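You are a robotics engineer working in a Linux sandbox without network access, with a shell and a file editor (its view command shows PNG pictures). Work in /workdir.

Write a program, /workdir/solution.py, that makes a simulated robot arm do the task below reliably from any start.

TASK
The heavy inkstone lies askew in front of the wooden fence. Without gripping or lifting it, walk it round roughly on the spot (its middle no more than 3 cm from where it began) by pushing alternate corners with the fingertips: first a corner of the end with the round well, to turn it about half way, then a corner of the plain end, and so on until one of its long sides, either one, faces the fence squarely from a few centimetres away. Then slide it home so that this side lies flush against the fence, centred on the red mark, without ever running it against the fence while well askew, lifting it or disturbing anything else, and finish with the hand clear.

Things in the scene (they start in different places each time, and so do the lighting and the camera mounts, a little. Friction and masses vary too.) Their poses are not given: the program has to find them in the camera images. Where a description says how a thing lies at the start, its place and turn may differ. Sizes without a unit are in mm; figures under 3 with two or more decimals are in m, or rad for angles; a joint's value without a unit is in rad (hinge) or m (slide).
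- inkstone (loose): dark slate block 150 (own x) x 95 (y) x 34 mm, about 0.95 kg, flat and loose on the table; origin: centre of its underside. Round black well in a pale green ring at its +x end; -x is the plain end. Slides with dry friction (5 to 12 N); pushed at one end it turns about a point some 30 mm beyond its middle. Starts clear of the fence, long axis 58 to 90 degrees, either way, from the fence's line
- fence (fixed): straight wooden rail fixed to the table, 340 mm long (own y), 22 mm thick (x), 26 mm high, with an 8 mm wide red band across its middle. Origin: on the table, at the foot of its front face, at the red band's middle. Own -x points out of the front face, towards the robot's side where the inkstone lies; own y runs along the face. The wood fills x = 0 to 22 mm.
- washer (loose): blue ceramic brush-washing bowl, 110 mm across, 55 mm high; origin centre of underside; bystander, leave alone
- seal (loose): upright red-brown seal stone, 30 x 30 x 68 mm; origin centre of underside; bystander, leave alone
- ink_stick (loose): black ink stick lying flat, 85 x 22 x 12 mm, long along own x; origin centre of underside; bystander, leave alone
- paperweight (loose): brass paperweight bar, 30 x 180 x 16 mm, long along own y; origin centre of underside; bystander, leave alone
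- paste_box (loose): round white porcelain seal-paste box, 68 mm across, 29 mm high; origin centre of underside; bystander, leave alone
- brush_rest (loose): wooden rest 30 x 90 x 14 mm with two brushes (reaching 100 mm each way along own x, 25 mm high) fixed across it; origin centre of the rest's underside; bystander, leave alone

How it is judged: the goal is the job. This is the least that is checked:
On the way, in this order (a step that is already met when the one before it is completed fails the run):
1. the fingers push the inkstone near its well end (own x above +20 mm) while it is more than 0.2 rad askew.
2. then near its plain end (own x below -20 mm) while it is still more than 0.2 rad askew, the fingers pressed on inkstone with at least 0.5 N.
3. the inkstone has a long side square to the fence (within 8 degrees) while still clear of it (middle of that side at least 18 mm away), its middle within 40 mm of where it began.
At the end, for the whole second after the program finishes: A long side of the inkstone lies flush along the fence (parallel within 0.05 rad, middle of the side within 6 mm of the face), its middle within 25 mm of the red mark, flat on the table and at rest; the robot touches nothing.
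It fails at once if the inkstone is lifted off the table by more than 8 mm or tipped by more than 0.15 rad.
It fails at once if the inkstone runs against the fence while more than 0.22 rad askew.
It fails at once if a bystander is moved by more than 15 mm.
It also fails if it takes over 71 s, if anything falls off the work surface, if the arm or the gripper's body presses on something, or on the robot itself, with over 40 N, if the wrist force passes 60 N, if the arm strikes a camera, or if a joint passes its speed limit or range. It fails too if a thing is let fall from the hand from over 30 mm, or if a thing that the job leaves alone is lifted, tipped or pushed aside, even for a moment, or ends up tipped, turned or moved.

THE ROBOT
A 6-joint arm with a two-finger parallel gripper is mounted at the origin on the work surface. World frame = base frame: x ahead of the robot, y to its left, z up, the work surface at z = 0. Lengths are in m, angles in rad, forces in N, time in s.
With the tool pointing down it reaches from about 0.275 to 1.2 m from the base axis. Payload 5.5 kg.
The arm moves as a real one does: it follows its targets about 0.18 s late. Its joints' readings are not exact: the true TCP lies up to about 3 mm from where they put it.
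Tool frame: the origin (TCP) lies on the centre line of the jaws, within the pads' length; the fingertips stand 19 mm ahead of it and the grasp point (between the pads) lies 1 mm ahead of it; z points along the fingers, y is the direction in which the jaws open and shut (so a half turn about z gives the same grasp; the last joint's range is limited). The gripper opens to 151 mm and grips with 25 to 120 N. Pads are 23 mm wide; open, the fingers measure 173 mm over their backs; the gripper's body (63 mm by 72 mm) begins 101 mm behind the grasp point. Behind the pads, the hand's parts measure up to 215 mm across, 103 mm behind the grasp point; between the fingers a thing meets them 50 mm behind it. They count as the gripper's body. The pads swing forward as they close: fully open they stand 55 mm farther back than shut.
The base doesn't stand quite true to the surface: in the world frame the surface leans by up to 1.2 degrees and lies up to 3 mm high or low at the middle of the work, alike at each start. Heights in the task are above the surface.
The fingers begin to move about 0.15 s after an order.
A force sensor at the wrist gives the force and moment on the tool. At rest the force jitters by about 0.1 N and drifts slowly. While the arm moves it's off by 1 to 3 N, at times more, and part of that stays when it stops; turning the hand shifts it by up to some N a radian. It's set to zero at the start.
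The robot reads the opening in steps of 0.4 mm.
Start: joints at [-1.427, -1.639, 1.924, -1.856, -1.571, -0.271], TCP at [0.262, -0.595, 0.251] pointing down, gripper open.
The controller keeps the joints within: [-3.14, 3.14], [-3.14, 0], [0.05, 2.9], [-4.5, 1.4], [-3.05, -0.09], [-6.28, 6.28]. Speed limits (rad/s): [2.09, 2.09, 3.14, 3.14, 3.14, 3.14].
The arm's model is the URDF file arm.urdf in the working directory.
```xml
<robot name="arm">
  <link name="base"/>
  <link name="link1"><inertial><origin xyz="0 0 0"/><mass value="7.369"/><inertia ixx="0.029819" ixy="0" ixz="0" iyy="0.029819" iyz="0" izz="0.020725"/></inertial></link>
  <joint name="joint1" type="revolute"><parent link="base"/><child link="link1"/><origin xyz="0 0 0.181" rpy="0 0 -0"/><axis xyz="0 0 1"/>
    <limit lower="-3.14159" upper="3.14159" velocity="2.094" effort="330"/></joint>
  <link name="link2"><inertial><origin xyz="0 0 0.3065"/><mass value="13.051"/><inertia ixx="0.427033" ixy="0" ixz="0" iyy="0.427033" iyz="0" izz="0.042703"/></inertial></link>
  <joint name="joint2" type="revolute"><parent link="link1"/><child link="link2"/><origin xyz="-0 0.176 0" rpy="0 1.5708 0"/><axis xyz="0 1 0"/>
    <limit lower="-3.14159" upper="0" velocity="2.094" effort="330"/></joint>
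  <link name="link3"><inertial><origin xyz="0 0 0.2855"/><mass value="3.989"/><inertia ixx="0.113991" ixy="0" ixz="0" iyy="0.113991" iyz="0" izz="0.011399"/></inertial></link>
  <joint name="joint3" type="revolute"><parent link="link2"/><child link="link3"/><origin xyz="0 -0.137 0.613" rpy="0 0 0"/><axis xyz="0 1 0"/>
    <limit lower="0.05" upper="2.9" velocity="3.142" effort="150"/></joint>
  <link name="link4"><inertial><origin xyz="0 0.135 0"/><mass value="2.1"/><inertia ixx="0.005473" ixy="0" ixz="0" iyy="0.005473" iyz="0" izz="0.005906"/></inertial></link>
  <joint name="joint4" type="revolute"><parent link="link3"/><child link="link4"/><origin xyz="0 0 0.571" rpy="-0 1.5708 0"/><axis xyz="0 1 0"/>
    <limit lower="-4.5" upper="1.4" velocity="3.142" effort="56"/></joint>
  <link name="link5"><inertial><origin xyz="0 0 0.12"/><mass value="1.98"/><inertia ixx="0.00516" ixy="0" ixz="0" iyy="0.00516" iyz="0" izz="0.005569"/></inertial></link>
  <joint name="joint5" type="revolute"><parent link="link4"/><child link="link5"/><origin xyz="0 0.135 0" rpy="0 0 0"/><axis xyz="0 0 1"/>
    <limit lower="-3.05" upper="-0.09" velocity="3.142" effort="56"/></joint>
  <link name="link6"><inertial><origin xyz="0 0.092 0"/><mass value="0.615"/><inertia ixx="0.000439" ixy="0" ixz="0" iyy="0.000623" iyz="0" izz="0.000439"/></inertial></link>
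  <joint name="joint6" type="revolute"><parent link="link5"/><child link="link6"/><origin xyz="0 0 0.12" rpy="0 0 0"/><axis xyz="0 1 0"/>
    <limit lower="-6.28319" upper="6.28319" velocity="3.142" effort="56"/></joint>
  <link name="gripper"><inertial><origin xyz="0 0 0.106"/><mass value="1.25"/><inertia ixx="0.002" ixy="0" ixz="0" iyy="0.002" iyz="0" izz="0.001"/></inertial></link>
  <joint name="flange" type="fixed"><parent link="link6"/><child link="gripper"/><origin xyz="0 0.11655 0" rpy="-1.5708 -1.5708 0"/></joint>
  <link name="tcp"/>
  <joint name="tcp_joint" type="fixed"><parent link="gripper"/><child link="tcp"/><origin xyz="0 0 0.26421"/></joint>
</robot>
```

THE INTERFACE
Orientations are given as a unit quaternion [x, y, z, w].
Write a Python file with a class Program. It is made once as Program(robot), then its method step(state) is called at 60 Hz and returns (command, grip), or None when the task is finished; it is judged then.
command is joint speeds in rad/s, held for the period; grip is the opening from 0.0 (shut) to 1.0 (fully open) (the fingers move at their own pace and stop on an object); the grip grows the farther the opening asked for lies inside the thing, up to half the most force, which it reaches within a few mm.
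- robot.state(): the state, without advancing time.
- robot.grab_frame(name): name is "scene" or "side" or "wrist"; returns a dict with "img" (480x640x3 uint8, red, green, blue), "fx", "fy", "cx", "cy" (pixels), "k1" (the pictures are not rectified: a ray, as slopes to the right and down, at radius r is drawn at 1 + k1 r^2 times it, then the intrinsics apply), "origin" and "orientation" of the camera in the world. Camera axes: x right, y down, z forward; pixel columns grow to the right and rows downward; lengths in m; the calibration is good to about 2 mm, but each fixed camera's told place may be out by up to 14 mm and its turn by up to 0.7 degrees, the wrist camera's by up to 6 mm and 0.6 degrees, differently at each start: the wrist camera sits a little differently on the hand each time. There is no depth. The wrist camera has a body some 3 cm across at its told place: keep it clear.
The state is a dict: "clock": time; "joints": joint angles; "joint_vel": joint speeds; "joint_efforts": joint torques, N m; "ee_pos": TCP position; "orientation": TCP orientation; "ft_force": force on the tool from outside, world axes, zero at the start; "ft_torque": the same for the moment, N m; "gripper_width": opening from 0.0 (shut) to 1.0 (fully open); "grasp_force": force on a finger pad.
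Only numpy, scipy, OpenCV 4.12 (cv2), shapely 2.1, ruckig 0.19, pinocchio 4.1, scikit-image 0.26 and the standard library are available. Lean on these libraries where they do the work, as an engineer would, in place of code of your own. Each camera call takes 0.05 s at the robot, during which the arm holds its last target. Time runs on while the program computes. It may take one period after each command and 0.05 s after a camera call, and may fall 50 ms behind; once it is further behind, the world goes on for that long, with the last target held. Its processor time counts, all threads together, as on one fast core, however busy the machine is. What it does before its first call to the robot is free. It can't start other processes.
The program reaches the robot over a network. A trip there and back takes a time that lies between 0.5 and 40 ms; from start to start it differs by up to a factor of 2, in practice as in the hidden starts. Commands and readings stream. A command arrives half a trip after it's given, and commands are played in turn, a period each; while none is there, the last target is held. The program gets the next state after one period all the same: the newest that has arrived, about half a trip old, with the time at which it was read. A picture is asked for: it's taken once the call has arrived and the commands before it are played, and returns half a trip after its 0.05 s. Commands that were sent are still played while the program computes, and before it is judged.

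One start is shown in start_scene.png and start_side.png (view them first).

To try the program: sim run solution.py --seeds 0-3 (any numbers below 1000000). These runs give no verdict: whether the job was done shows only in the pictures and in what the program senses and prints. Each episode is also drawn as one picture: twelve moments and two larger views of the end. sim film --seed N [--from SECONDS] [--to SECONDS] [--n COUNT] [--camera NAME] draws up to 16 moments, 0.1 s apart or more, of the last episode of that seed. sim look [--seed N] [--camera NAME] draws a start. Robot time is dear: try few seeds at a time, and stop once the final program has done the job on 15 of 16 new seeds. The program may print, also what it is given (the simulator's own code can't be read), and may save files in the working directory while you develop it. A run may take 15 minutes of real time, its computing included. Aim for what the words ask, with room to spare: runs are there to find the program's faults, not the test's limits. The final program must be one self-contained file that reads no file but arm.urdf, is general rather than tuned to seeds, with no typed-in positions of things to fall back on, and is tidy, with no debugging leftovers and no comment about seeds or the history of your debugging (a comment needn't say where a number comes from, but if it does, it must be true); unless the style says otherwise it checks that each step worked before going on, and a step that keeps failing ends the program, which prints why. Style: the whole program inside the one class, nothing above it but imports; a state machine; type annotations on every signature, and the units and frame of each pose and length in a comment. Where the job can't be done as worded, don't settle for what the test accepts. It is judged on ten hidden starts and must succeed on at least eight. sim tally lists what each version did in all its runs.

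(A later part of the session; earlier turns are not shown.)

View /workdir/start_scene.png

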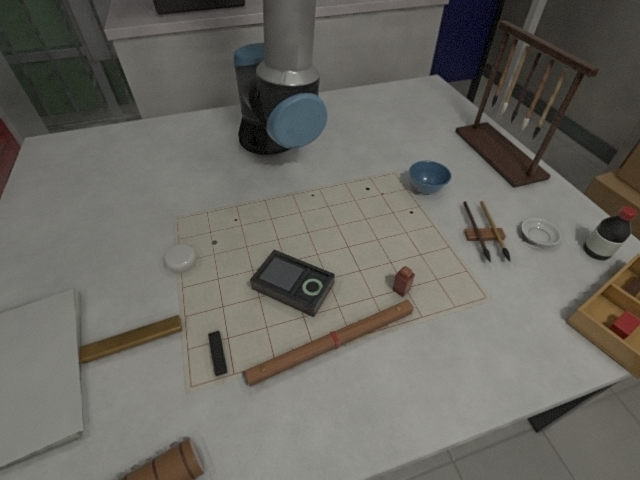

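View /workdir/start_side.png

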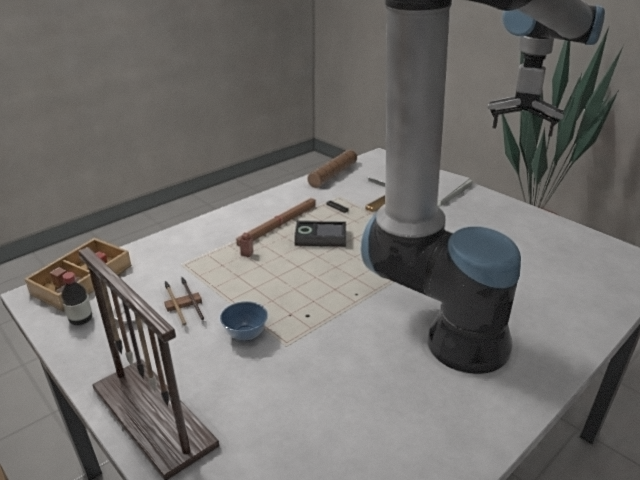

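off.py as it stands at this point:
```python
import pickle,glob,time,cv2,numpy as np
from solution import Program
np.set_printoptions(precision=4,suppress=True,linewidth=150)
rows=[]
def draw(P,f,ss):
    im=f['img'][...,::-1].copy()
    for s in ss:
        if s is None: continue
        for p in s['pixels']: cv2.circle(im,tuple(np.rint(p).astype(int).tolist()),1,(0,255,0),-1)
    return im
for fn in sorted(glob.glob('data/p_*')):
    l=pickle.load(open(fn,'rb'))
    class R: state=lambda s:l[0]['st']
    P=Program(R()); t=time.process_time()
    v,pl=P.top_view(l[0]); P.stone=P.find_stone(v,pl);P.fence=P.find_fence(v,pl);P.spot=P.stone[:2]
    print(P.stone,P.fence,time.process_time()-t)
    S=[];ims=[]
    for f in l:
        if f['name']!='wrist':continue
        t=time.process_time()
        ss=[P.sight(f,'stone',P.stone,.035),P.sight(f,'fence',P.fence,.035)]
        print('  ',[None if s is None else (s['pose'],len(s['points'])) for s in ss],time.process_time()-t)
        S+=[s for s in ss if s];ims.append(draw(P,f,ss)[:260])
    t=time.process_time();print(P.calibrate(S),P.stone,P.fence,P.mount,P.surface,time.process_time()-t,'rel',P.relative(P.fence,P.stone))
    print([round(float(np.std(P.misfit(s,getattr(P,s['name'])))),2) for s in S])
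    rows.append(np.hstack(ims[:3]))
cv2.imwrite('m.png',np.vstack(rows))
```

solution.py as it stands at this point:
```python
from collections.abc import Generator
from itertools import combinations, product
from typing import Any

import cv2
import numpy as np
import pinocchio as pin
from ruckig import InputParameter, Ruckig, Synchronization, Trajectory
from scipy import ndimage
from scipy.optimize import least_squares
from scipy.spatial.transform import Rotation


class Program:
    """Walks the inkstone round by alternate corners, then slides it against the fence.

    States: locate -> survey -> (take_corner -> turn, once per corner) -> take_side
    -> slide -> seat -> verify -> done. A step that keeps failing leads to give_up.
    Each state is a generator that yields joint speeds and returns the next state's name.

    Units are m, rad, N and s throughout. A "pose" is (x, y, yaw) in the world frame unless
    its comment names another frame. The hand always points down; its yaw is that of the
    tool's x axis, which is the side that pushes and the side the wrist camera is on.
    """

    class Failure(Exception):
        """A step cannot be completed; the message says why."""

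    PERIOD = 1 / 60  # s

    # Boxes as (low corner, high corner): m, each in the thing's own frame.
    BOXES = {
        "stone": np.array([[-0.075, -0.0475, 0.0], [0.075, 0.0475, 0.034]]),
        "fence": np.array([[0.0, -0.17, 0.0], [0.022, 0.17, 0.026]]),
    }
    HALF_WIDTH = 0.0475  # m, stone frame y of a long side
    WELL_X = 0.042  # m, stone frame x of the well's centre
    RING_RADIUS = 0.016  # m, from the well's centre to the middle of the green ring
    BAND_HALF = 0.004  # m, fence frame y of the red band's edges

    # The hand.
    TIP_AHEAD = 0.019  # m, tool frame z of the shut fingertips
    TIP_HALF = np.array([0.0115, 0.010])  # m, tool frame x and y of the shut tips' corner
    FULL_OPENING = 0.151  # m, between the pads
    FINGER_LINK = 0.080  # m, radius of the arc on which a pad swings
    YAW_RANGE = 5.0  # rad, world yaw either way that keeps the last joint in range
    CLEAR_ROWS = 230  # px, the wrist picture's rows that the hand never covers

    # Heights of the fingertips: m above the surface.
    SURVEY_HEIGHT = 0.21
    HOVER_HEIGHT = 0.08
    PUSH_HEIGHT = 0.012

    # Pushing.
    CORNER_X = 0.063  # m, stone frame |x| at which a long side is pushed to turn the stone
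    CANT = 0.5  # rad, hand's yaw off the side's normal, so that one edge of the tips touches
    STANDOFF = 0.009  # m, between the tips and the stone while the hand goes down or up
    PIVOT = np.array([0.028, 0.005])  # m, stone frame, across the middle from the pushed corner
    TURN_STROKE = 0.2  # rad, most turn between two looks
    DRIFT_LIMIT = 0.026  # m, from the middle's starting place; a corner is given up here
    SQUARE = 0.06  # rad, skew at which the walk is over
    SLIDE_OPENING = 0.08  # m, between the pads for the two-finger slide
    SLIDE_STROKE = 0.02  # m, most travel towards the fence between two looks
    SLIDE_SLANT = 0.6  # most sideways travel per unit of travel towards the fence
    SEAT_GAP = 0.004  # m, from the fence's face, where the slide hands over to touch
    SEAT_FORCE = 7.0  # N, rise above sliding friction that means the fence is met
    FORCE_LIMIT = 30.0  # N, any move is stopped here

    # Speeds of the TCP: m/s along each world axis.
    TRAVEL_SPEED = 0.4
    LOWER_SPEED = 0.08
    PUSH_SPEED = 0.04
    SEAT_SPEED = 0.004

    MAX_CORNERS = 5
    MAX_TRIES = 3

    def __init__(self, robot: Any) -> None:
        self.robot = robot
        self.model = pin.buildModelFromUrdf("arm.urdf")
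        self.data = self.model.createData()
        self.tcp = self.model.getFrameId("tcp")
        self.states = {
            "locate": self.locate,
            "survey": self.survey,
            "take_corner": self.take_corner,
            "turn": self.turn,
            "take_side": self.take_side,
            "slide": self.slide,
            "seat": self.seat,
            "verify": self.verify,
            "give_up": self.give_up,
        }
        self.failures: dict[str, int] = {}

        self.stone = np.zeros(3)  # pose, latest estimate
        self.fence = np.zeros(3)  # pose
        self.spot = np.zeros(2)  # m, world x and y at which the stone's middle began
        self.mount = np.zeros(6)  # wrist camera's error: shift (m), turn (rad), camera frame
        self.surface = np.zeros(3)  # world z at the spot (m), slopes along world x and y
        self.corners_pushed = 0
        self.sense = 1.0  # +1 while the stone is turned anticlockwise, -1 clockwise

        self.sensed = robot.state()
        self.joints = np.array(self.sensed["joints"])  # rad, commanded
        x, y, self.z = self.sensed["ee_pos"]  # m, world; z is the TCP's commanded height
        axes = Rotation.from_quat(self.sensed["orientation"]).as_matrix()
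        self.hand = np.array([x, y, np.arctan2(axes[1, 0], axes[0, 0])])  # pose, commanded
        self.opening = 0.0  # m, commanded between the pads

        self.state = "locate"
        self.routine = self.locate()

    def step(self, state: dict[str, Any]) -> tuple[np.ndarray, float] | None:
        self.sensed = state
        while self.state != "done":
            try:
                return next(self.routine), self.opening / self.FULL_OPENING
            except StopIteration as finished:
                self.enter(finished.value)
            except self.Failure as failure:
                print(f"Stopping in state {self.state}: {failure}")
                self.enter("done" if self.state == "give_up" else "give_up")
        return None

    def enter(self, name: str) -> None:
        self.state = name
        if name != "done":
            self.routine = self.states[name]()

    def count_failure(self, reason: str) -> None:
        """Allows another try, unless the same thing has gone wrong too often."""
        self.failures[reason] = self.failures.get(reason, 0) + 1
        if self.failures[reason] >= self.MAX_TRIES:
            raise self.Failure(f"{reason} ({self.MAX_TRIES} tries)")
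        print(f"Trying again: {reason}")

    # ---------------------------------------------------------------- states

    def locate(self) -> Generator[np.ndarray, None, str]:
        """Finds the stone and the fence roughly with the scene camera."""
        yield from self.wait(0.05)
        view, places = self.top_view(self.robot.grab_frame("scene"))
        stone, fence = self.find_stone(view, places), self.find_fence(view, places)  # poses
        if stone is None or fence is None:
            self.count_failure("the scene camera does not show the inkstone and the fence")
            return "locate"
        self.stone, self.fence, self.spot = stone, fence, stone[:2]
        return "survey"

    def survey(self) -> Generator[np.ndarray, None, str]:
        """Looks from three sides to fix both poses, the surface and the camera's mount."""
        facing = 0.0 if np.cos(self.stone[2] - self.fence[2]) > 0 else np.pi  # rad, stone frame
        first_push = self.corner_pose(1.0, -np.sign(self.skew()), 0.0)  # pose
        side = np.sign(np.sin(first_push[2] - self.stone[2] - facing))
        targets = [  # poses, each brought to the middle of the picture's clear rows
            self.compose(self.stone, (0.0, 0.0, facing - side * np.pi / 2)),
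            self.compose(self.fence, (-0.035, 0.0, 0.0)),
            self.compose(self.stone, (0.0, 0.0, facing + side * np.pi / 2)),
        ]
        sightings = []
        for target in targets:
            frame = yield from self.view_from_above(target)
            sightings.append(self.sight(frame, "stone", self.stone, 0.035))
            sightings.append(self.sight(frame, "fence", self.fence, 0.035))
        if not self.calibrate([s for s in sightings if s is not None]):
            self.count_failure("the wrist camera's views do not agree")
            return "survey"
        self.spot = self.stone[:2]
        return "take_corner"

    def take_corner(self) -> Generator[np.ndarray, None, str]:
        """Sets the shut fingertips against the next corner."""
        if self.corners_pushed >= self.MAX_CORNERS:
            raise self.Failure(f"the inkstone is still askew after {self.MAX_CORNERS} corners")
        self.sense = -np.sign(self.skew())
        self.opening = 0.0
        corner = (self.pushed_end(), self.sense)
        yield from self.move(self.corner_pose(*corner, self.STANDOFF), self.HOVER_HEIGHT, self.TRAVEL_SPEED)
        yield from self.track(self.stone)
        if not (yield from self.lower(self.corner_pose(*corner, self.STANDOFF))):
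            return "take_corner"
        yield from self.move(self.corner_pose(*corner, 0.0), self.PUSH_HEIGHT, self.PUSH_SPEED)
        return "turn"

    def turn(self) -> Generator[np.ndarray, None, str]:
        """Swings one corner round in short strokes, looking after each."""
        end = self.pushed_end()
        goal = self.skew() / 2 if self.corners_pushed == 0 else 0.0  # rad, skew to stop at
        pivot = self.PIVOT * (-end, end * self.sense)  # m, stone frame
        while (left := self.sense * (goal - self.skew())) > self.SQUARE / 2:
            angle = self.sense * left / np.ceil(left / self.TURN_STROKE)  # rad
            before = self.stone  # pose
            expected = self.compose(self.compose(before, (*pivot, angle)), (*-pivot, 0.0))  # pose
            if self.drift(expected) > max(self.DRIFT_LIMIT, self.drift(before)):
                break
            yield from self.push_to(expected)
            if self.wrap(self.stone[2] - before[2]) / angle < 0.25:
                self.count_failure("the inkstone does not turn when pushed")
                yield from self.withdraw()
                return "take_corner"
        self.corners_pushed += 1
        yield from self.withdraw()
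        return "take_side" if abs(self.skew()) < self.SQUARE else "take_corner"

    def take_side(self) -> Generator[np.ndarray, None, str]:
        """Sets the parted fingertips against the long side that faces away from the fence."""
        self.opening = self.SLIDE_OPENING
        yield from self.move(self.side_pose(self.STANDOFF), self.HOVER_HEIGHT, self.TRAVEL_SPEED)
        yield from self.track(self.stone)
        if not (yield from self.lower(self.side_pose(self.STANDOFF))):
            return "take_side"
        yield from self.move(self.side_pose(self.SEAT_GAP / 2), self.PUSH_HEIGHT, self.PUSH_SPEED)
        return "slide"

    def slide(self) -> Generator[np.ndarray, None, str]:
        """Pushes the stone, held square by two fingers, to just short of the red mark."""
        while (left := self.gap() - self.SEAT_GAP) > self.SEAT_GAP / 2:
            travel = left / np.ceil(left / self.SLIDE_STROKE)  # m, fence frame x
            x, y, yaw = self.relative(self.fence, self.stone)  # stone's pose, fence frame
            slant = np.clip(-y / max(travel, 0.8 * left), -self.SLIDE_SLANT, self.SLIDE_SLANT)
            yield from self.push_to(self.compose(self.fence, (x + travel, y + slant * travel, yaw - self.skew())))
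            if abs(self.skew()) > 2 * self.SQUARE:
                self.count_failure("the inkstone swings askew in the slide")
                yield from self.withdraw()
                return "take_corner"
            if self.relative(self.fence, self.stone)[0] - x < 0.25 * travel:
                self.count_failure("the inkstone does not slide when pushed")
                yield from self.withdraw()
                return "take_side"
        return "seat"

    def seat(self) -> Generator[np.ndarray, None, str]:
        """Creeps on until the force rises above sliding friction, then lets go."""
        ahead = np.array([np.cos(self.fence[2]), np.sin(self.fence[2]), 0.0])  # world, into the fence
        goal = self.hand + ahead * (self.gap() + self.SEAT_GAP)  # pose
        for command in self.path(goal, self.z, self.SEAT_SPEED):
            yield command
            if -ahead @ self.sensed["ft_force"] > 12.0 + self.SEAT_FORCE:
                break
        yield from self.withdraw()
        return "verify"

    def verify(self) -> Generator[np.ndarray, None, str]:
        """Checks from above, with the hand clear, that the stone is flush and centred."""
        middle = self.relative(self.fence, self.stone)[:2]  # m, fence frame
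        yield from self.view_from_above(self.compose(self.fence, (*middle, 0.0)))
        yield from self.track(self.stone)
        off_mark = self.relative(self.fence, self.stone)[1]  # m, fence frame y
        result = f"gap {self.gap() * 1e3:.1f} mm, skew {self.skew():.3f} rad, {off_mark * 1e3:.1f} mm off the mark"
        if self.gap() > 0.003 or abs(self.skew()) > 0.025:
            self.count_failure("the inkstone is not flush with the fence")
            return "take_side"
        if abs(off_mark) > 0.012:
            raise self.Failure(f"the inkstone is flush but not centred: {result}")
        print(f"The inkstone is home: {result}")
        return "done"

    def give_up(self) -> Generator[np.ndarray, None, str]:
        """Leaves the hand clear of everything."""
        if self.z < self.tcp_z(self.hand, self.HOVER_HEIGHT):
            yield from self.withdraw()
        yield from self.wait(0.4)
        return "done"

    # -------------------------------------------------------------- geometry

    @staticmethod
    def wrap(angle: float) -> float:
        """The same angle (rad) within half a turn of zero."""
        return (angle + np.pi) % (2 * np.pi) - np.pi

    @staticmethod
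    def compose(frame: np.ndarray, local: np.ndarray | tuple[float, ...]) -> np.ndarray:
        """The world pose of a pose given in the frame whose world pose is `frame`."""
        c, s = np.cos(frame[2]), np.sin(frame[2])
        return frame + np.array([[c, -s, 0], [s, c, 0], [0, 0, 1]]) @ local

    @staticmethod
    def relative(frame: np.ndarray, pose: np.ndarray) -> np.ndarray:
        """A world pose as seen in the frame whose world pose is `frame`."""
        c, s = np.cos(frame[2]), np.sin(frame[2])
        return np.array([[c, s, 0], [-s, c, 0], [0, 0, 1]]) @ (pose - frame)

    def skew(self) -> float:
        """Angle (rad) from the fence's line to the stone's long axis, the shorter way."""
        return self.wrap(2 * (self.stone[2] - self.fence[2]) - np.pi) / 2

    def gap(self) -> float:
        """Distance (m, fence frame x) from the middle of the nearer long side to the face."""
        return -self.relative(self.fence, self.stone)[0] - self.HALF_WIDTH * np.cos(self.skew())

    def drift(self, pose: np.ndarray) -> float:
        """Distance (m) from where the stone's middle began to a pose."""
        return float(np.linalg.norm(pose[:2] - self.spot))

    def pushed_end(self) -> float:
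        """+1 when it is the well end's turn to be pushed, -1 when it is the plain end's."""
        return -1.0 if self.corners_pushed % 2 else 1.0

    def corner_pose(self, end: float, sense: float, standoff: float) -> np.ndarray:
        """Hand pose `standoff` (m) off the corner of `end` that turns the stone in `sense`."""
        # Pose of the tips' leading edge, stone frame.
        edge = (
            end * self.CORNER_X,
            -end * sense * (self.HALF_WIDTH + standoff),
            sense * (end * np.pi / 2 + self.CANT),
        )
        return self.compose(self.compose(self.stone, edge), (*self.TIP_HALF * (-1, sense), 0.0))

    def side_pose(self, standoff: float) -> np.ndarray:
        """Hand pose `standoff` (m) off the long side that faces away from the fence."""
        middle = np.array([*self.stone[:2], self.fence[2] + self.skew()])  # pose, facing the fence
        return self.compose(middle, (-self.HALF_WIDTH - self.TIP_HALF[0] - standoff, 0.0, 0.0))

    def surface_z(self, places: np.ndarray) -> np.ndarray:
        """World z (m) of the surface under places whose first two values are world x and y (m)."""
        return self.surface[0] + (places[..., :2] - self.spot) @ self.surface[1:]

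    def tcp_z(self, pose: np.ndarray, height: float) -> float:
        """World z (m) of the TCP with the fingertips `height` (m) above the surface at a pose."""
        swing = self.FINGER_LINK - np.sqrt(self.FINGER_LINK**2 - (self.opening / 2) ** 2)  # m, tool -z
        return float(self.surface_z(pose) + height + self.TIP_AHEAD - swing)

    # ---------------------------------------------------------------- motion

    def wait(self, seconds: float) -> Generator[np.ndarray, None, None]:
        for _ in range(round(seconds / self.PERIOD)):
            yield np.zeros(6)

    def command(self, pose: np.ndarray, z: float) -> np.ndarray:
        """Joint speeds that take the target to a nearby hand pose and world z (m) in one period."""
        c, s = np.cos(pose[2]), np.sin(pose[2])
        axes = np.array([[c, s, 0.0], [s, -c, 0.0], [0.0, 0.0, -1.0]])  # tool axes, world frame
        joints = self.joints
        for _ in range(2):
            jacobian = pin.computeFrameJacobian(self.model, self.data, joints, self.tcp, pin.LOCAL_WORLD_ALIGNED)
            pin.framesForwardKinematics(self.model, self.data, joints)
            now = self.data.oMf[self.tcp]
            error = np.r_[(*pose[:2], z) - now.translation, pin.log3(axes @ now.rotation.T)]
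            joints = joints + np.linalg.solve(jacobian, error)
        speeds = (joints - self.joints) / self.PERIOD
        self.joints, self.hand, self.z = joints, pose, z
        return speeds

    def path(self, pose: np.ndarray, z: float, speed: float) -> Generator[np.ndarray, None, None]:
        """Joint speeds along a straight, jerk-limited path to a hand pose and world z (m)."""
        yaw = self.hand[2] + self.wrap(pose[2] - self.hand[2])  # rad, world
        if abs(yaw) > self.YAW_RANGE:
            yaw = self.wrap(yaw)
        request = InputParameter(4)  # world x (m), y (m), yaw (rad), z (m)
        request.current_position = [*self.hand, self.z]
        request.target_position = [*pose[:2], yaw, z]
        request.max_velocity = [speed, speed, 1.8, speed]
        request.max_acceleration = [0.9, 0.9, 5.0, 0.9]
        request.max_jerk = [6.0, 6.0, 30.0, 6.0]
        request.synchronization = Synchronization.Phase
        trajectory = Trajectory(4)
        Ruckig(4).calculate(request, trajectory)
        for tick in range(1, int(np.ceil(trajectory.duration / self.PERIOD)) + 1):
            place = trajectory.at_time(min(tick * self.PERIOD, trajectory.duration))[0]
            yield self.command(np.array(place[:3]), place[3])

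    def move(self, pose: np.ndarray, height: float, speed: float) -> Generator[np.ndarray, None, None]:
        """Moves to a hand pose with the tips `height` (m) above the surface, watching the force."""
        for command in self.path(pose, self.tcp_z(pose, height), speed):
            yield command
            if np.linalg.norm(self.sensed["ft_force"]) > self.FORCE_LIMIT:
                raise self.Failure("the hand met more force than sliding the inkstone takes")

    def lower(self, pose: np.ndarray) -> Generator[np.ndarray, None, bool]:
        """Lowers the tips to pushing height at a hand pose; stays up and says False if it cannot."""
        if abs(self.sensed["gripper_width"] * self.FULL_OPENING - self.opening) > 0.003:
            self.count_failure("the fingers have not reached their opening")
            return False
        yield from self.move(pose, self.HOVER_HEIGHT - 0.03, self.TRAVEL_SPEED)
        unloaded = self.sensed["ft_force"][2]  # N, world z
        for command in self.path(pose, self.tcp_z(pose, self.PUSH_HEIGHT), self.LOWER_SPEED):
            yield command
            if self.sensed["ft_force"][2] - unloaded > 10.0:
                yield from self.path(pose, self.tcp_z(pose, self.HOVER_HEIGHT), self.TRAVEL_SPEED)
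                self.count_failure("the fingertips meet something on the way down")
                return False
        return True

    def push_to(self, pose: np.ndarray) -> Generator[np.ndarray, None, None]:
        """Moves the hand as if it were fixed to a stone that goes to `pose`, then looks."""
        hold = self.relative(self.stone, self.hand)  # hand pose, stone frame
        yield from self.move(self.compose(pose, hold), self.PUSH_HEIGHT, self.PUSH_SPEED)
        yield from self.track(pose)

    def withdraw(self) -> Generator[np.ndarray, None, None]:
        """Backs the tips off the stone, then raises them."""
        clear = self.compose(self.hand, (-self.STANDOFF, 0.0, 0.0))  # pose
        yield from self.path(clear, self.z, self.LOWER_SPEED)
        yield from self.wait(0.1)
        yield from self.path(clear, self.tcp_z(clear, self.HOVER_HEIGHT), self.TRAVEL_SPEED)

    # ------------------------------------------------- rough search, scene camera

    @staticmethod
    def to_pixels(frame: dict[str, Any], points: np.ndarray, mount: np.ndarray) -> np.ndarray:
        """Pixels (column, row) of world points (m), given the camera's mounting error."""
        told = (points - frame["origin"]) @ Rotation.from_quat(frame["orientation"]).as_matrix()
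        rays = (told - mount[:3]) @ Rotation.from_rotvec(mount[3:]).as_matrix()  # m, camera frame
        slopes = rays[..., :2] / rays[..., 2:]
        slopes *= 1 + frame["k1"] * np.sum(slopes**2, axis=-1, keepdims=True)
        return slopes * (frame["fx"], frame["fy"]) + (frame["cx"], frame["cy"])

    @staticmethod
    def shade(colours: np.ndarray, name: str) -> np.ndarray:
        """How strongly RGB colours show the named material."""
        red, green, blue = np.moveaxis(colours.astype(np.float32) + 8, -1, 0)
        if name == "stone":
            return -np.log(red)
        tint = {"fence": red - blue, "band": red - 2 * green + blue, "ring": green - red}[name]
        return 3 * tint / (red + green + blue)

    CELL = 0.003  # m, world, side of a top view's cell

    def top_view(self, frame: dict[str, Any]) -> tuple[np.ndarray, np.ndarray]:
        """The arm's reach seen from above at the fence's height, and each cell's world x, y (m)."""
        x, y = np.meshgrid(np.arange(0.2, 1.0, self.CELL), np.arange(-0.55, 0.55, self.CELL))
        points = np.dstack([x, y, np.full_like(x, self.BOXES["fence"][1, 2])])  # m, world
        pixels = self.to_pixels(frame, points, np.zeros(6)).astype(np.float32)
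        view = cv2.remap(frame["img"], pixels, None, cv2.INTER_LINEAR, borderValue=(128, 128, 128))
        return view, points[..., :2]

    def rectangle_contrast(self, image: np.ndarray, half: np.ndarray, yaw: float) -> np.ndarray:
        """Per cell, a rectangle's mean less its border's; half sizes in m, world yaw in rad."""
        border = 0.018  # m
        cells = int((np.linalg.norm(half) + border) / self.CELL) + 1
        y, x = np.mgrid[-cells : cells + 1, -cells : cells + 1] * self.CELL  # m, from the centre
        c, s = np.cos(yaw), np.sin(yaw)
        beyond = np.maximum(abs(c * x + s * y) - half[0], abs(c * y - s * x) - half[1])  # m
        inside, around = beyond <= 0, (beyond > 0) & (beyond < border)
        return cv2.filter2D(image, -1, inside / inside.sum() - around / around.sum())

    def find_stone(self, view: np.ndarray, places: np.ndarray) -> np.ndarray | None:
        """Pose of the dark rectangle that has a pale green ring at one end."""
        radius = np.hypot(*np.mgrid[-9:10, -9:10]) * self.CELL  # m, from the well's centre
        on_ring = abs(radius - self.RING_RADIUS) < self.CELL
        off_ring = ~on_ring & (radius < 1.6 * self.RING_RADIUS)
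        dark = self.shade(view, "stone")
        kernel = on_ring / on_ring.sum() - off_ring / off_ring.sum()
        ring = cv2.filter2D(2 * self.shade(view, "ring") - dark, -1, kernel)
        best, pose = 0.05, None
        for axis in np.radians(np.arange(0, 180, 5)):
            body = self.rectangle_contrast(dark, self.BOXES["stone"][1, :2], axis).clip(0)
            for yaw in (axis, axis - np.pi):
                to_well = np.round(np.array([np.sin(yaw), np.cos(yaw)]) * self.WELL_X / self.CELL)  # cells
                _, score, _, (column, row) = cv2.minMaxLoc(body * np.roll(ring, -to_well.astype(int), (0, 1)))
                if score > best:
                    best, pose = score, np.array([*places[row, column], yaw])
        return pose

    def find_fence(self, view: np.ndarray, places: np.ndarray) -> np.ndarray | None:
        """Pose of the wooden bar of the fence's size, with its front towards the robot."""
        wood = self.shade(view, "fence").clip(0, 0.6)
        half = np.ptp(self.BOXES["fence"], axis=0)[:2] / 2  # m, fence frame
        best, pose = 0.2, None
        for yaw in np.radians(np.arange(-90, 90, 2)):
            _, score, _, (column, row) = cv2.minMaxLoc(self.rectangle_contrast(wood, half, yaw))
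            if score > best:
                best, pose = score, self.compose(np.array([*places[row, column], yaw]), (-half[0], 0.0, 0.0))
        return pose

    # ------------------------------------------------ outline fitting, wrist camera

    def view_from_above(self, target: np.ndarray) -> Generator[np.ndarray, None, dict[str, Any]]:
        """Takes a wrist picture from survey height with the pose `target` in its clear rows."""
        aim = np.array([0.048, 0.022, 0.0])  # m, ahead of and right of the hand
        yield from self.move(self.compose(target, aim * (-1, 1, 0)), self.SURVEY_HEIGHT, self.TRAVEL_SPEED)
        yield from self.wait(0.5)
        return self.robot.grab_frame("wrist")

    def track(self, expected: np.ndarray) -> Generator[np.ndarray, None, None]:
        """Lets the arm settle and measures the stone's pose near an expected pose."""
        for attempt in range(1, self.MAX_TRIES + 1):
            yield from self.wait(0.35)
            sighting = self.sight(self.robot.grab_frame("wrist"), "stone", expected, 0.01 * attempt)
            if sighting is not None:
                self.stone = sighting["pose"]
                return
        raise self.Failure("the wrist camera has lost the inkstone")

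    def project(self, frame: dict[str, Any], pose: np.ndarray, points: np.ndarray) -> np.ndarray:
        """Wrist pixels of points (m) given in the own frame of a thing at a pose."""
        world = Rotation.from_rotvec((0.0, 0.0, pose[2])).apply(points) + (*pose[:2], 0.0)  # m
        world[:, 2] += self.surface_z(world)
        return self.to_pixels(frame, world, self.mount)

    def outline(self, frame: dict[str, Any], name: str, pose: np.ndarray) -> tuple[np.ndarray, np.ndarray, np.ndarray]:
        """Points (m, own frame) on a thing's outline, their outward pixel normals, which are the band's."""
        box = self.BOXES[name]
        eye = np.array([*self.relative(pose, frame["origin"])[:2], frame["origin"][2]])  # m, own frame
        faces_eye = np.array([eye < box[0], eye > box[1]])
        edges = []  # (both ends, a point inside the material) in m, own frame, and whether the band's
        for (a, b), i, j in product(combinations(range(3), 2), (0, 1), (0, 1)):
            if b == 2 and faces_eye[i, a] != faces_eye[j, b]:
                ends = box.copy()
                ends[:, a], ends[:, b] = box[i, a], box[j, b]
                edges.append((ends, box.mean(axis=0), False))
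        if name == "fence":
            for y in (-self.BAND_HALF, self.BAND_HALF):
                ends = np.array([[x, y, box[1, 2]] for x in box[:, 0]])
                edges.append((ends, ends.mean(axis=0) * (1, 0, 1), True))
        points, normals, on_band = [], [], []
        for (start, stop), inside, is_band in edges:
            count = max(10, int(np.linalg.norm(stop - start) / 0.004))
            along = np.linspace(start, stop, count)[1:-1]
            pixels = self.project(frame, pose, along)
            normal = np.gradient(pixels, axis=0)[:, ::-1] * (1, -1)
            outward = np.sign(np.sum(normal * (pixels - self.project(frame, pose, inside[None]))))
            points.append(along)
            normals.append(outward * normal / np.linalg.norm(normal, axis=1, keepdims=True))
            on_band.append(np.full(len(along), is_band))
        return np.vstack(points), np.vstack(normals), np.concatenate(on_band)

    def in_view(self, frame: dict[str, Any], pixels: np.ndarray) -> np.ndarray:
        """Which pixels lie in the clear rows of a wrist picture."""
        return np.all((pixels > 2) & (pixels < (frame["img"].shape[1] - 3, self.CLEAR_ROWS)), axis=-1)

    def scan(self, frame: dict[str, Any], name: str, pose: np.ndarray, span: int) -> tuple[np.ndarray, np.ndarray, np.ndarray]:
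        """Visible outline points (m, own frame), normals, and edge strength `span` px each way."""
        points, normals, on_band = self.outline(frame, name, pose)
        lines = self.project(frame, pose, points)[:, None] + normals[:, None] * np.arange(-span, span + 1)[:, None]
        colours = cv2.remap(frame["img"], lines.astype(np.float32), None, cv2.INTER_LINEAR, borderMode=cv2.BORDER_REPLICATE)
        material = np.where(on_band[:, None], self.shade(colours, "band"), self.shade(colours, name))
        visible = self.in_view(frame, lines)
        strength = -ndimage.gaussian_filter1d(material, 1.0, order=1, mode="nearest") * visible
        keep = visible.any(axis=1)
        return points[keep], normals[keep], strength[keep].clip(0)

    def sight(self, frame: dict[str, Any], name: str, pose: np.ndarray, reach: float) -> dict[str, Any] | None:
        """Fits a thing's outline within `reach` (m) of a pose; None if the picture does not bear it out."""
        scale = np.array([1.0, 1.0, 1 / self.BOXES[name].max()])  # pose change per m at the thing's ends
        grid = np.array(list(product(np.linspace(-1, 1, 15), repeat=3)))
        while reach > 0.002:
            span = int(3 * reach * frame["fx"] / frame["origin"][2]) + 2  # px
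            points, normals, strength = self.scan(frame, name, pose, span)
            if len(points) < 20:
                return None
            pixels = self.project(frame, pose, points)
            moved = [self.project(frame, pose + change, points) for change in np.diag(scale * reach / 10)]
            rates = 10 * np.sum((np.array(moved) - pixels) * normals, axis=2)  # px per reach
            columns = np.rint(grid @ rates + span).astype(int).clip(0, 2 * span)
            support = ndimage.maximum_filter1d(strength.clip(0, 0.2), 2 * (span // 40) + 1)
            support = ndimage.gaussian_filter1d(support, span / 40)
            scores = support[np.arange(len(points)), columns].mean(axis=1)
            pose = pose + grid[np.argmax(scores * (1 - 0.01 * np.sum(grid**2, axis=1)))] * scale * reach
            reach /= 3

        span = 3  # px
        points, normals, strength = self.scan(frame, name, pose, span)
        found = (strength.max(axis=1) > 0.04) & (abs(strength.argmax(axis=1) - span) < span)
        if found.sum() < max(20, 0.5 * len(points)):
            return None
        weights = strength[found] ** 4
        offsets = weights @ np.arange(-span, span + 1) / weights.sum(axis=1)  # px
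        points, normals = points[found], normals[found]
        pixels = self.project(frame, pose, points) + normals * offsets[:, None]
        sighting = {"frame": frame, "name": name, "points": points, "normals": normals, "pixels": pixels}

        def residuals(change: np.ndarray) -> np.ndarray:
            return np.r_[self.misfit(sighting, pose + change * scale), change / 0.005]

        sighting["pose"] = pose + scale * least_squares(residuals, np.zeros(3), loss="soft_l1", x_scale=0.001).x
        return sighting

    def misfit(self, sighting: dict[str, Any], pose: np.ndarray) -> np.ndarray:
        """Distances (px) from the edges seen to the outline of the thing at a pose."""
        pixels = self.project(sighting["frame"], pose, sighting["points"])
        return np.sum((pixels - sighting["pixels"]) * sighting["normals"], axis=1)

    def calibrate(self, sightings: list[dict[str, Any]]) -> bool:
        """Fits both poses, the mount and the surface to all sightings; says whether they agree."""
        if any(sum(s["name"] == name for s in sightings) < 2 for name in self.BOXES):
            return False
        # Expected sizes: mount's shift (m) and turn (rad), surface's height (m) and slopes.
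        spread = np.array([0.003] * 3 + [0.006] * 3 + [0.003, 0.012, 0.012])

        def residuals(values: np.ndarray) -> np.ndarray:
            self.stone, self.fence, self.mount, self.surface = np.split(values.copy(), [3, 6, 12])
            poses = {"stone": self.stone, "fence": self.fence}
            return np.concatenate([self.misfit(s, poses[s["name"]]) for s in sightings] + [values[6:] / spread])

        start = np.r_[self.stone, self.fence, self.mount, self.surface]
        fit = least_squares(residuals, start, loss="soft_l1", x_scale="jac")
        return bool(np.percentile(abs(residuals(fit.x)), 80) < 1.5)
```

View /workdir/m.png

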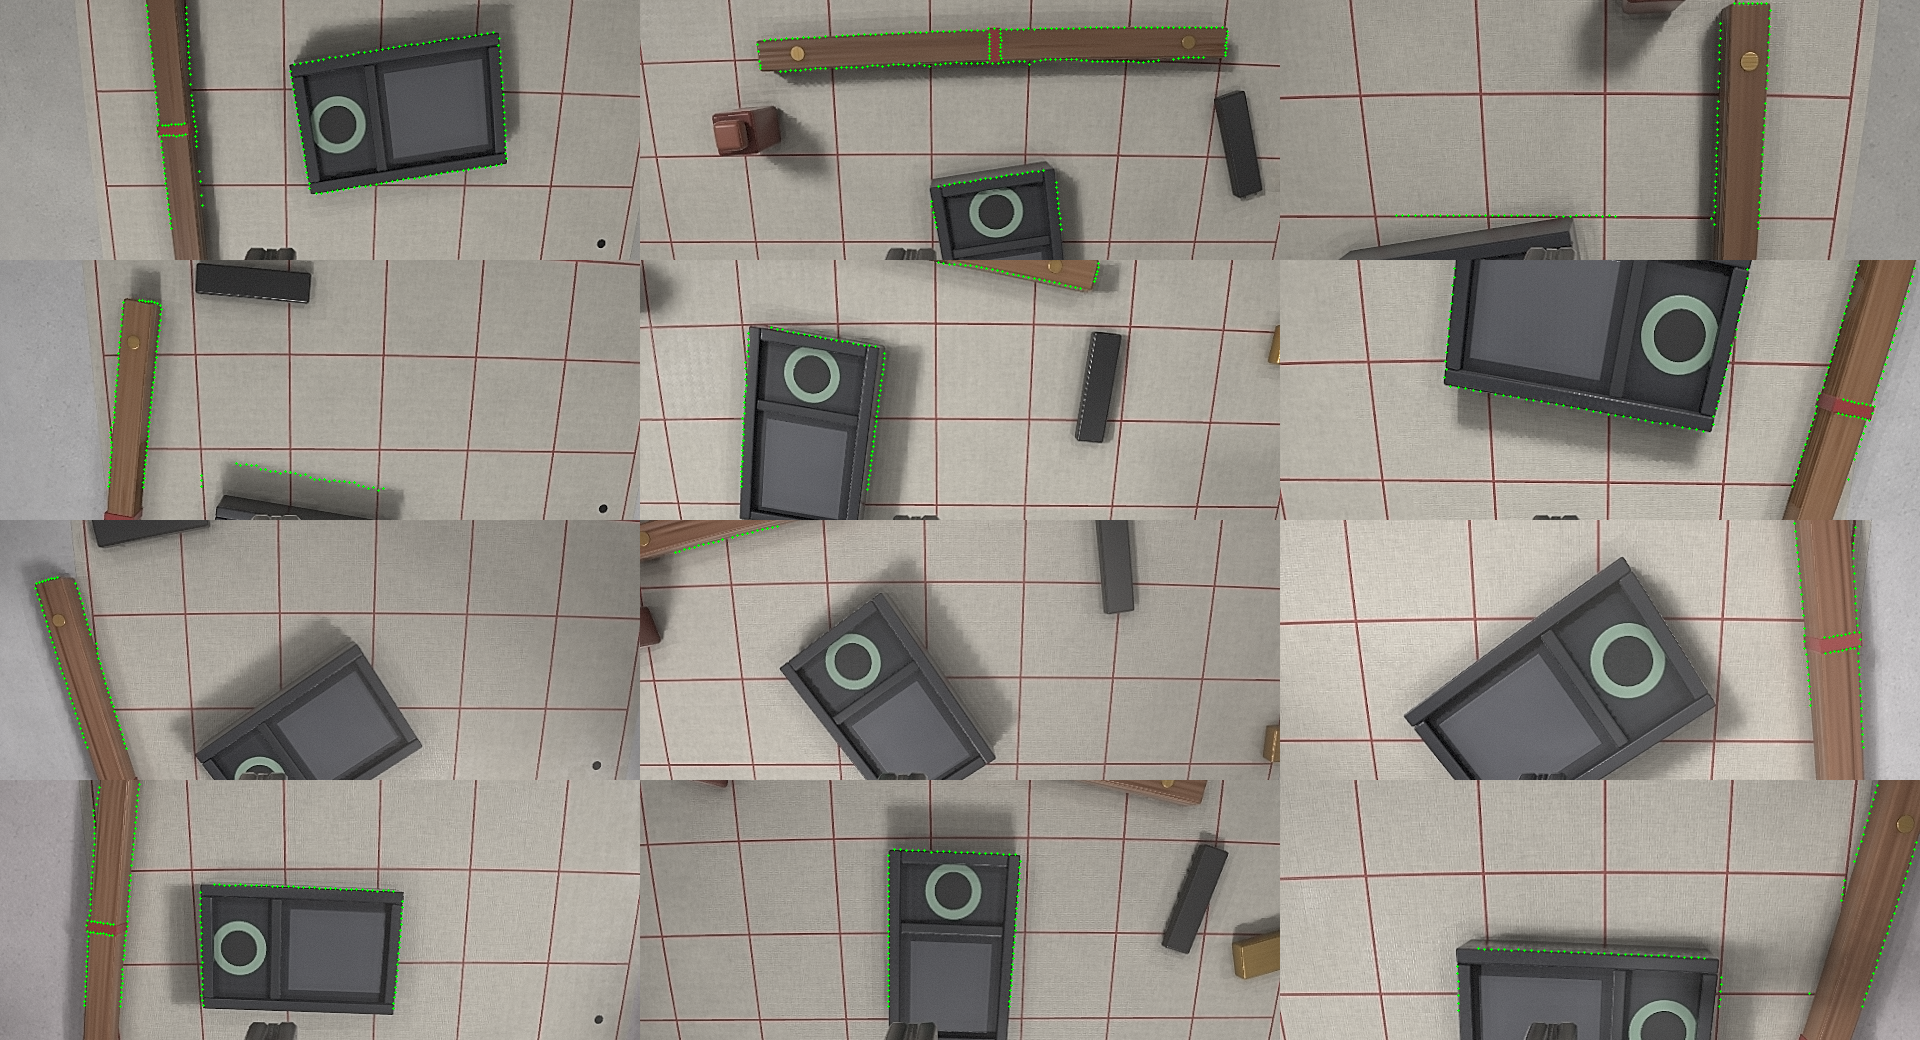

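```bash
cd /workdir; cat > ed.py <<'E'
import re
s=open('solution.py').read()
def sub(a,b):
    global s
    assert s.count(a)==1,(a,s.count(a)); s=s.replace(a,b)
def between(a,b,c):
    global s
    i=s.index(a);j=s.index(b,i); s=s[:i]+c+s[j:]
def save(): open('solution.py','w').write(s)
E
python3 - <<'E'
from ed import *
sub('''        tint = {"fence": red - blue, "band": red - 2 * green + blue, "ring": green - red}[name]
        return 3 * tint / (red + green + blue)

    CELL = 0.003  # m, world, side of a top view's cell
''','''        tints = {"fence": red - blue, "band": red - 2 * green + blue, "ring": green - np.maximum(red, blue)}
        return 3 * tints[name] / (red + green + blue)
''')
sub("    PERIOD = 1 / 60  # s\n","    PERIOD = 1 / 60  # s\n    CELL = 0.003  # m, world frame side of a cell in the top view\n")
sub('ring = cv2.filter2D(2 * self.shade(view, "ring") - dark, -1, kernel)','ring = np.minimum(cv2.filter2D(-dark, -1, kernel), cv2.filter2D(8 * self.shade(view, "ring").clip(0), -1, kernel))')
between("        facing = 0.0 if","        self.spot = self.stone[:2]\n        return",'''        facing = self.fence[2] + self.wrap(2 * (self.stone[2] - self.fence[2])) / 2  # rad, world
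        sense = -np.sign(self.skew())
        side = np.sign(np.sin(self.corner_pose(1.0, sense, 0.0)[2] - facing))
        views = [  # (thing, hand pose given the latest estimates, tips' height in m)
            ("stone", lambda: self.aim_at(self.stone, facing - side * np.pi / 2), self.SURVEY_HEIGHT),
            ("fence", lambda: self.aim_at(self.compose(self.fence, (-0.027, 0, 0)), self.fence[2]), self.SURVEY_HEIGHT),
            ("stone", lambda: self.aim_at(self.stone, facing + side * np.pi / 2), self.SURVEY_HEIGHT),
            ("stone", lambda: self.corner_pose(1.0, sense, self.STANDOFF), self.HOVER_HEIGHT),
        ]
        sightings = []
        for name, viewpoint, height in views:
            yield from self.move(viewpoint(), height, self.TRAVEL_SPEED)
            yield from self.wait(0.5)
            sighting = self.sight(self.robot.grab_frame("wrist"), name, getattr(self, name), 0.035)
            if sighting is None:
                self.count_failure(f"the wrist camera does not find the {name}")
                return "survey"
            setattr(self, name, sighting["pose"])
            sightings.append(sighting)
        if not self.calibrate(sightings):
            self.mount, self.surface = np.zeros(6), np.zeros(3)
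            self.count_failure("the wrist camera's views do not agree")
            return "survey"
''')
between("    def view_from_above","    def track","")
sub('''    def surface_z(''','''    def aim_at(self, pose: np.ndarray, yaw: float) -> np.ndarray:
        """Hand pose with a world yaw (rad) that puts a pose amid the clear rows from survey height."""
        return self.compose(np.array([*pose[:2], yaw]), (-0.05, 0.022, 0.0))  # m, back and left

    def surface_z(''')
between("        middle = self.relative(self.fence, self.stone)[:2]","        yield from self.track",'''        yield from self.move(self.aim_at(self.stone, self.fence[2]), self.SURVEY_HEIGHT, self.TRAVEL_SPEED)
''')
between("        eye = np.array(",'        if name == "fence":','''        eye = self.relative(pose, frame["origin"])[:2]  # m, own frame x and y of the camera
        side_shows = np.array([eye < box[0, :2] - 0.005, eye > box[1, :2] + 0.005])
        edges = []  # (both ends, a point inside the material) in m, own frame, and whether the band's
        for limit, axis in np.argwhere(~side_shows):
            ends = box.copy()
            ends[:, axis], ends[:, 2] = box[limit, axis], box[1, 2]
            edges.append((ends, np.array([*box.mean(axis=0)[:2], box[1, 2]]), False))
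''')
sub("combinations, product","product")
between('        if any(sum(s["name"]',"        # Expected sizes","")
save()
E
cat > dbg.txt <<'E'

import pickle
np.set_printoptions(precision=4,suppress=True,linewidth=170)
Base=Program
class Program(Base):
    def __init__(s,robot):
        s.frames=[];s.trace=[];s.sights=[];s.poses=[]
        class W:
            def state(_): return robot.state()
            def grab_frame(_,n):
                f=robot.grab_frame(n);f['name']=n;f['st']=s.sensed;s.frames.append(f);return f
        super().__init__(W())
    def sight(s,f,name,pose,reach):
        r=super().sight(f,name,pose,reach);s.sights.append(dict(f=f,name=name,guess=pose,reach=reach,r=r,state=s.state,mount=s.mount,surface=s.surface,spot=s.spot));return r
    def calibrate(s,S):
        r=super().calibrate(S);print('cal',r,s.mount,s.surface,s.spot,[round(float(np.std(s.misfit(x,getattr(s,x['name'])))),2) for x in S]);return r
    def track(s,e):
        yield from super().track(e)
        k=np.array([1e3,1e3,57.3]);s.poses.append((s.state,s.stone,s.hand,s.drift(s.stone)))
        if VERBOSE: print('%.1f %s'%(s.sensed['clock'],s.state),'rel',(s.relative(s.fence,s.stone)*k).round(1),'err',(s.relative(e,s.stone)*k).round(1),'hand',(s.relative(s.stone,s.hand)*k).round(1),'drift %.1f'%(s.drift(s.stone)*1e3),'F',s.relative(np.array([0,0,s.stone[2]]),s.sensed['ft_force']+[0,0,s.stone[2]]).round(1),len(s.sights[-1]['r']['points']))
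    def step(s,st):
        r=super().step(st);s.trace.append((st['clock'],s.state,st['ft_force'],st['ee_pos'],s.hand,s.z))
        if r is None:
            key='%.4f'%s.frames[0]['origin'][0]+'%.4f'%s.frames[0]['origin'][1]
            print('log',key,'corners',s.corners_pushed,'maxdrift %.1f'%(1e3*max([0]+[p[3] for p in s.poses if p[0]=='turn'])),'start',s.relative(s.fence,s.poses[0][1]) if s.poses else None)
            pickle.dump(dict(frames=s.frames,trace=s.trace,sights=s.sights,fence=s.fence,poses=s.poses),open('data/r_%s.pkl'%key,'wb'))
        return r
E
cat > go.sh <<'E'
(cat solution.py; echo "VERBOSE=${2:-1}"; cat dbg.txt) > dev.py; sim run dev.py --seeds $1
E
python3 off.py | grep -v '^  ' | cut -c1-80 | awk 'NR%3==1'; sh go.sh 1
```

```text
[ 0.506  -0.058   0.1745] [ 0.66   -0.0464  0.0349] 0.6497591009999999
[ 0.566   0.107  -0.1745] [ 0.7142  0.0609 -0.1745] 0.6539295119999999
seed 1: ran (3.64 s, 1.58 s of it while the program computed)
  peaks (forces smoothed over 0.04 s; joint_speed as a share of its limit): {'wrist_N': 0.26, 'joint_speed': 0.0}
  printed:
    Trying again: the scene camera does not show the inkstone and the fence
    Trying again: the scene camera does not show the inkstone and the fence
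    Stopping in state locate: the scene camera does not show the inkstone and the fence (3 tries)
    log 1.0205-0.1789 corners 0 maxdrift 0.0 start None
seed 1 drawn, picture: /workdir/pics/film_6_1.png
1 run
Traceback (most recent call last):
  File "/workdir/off.py", line 15, in <module>
    v,pl=P.top_view(l[0]); P.stone=P.find_stone(v,pl);P.fence=P.find_fence(v,pl);P.spot=P.stone[:2]
                                                                                        ~~~~~~~^^^^
TypeError: 'NoneType' object is not subscriptable
```

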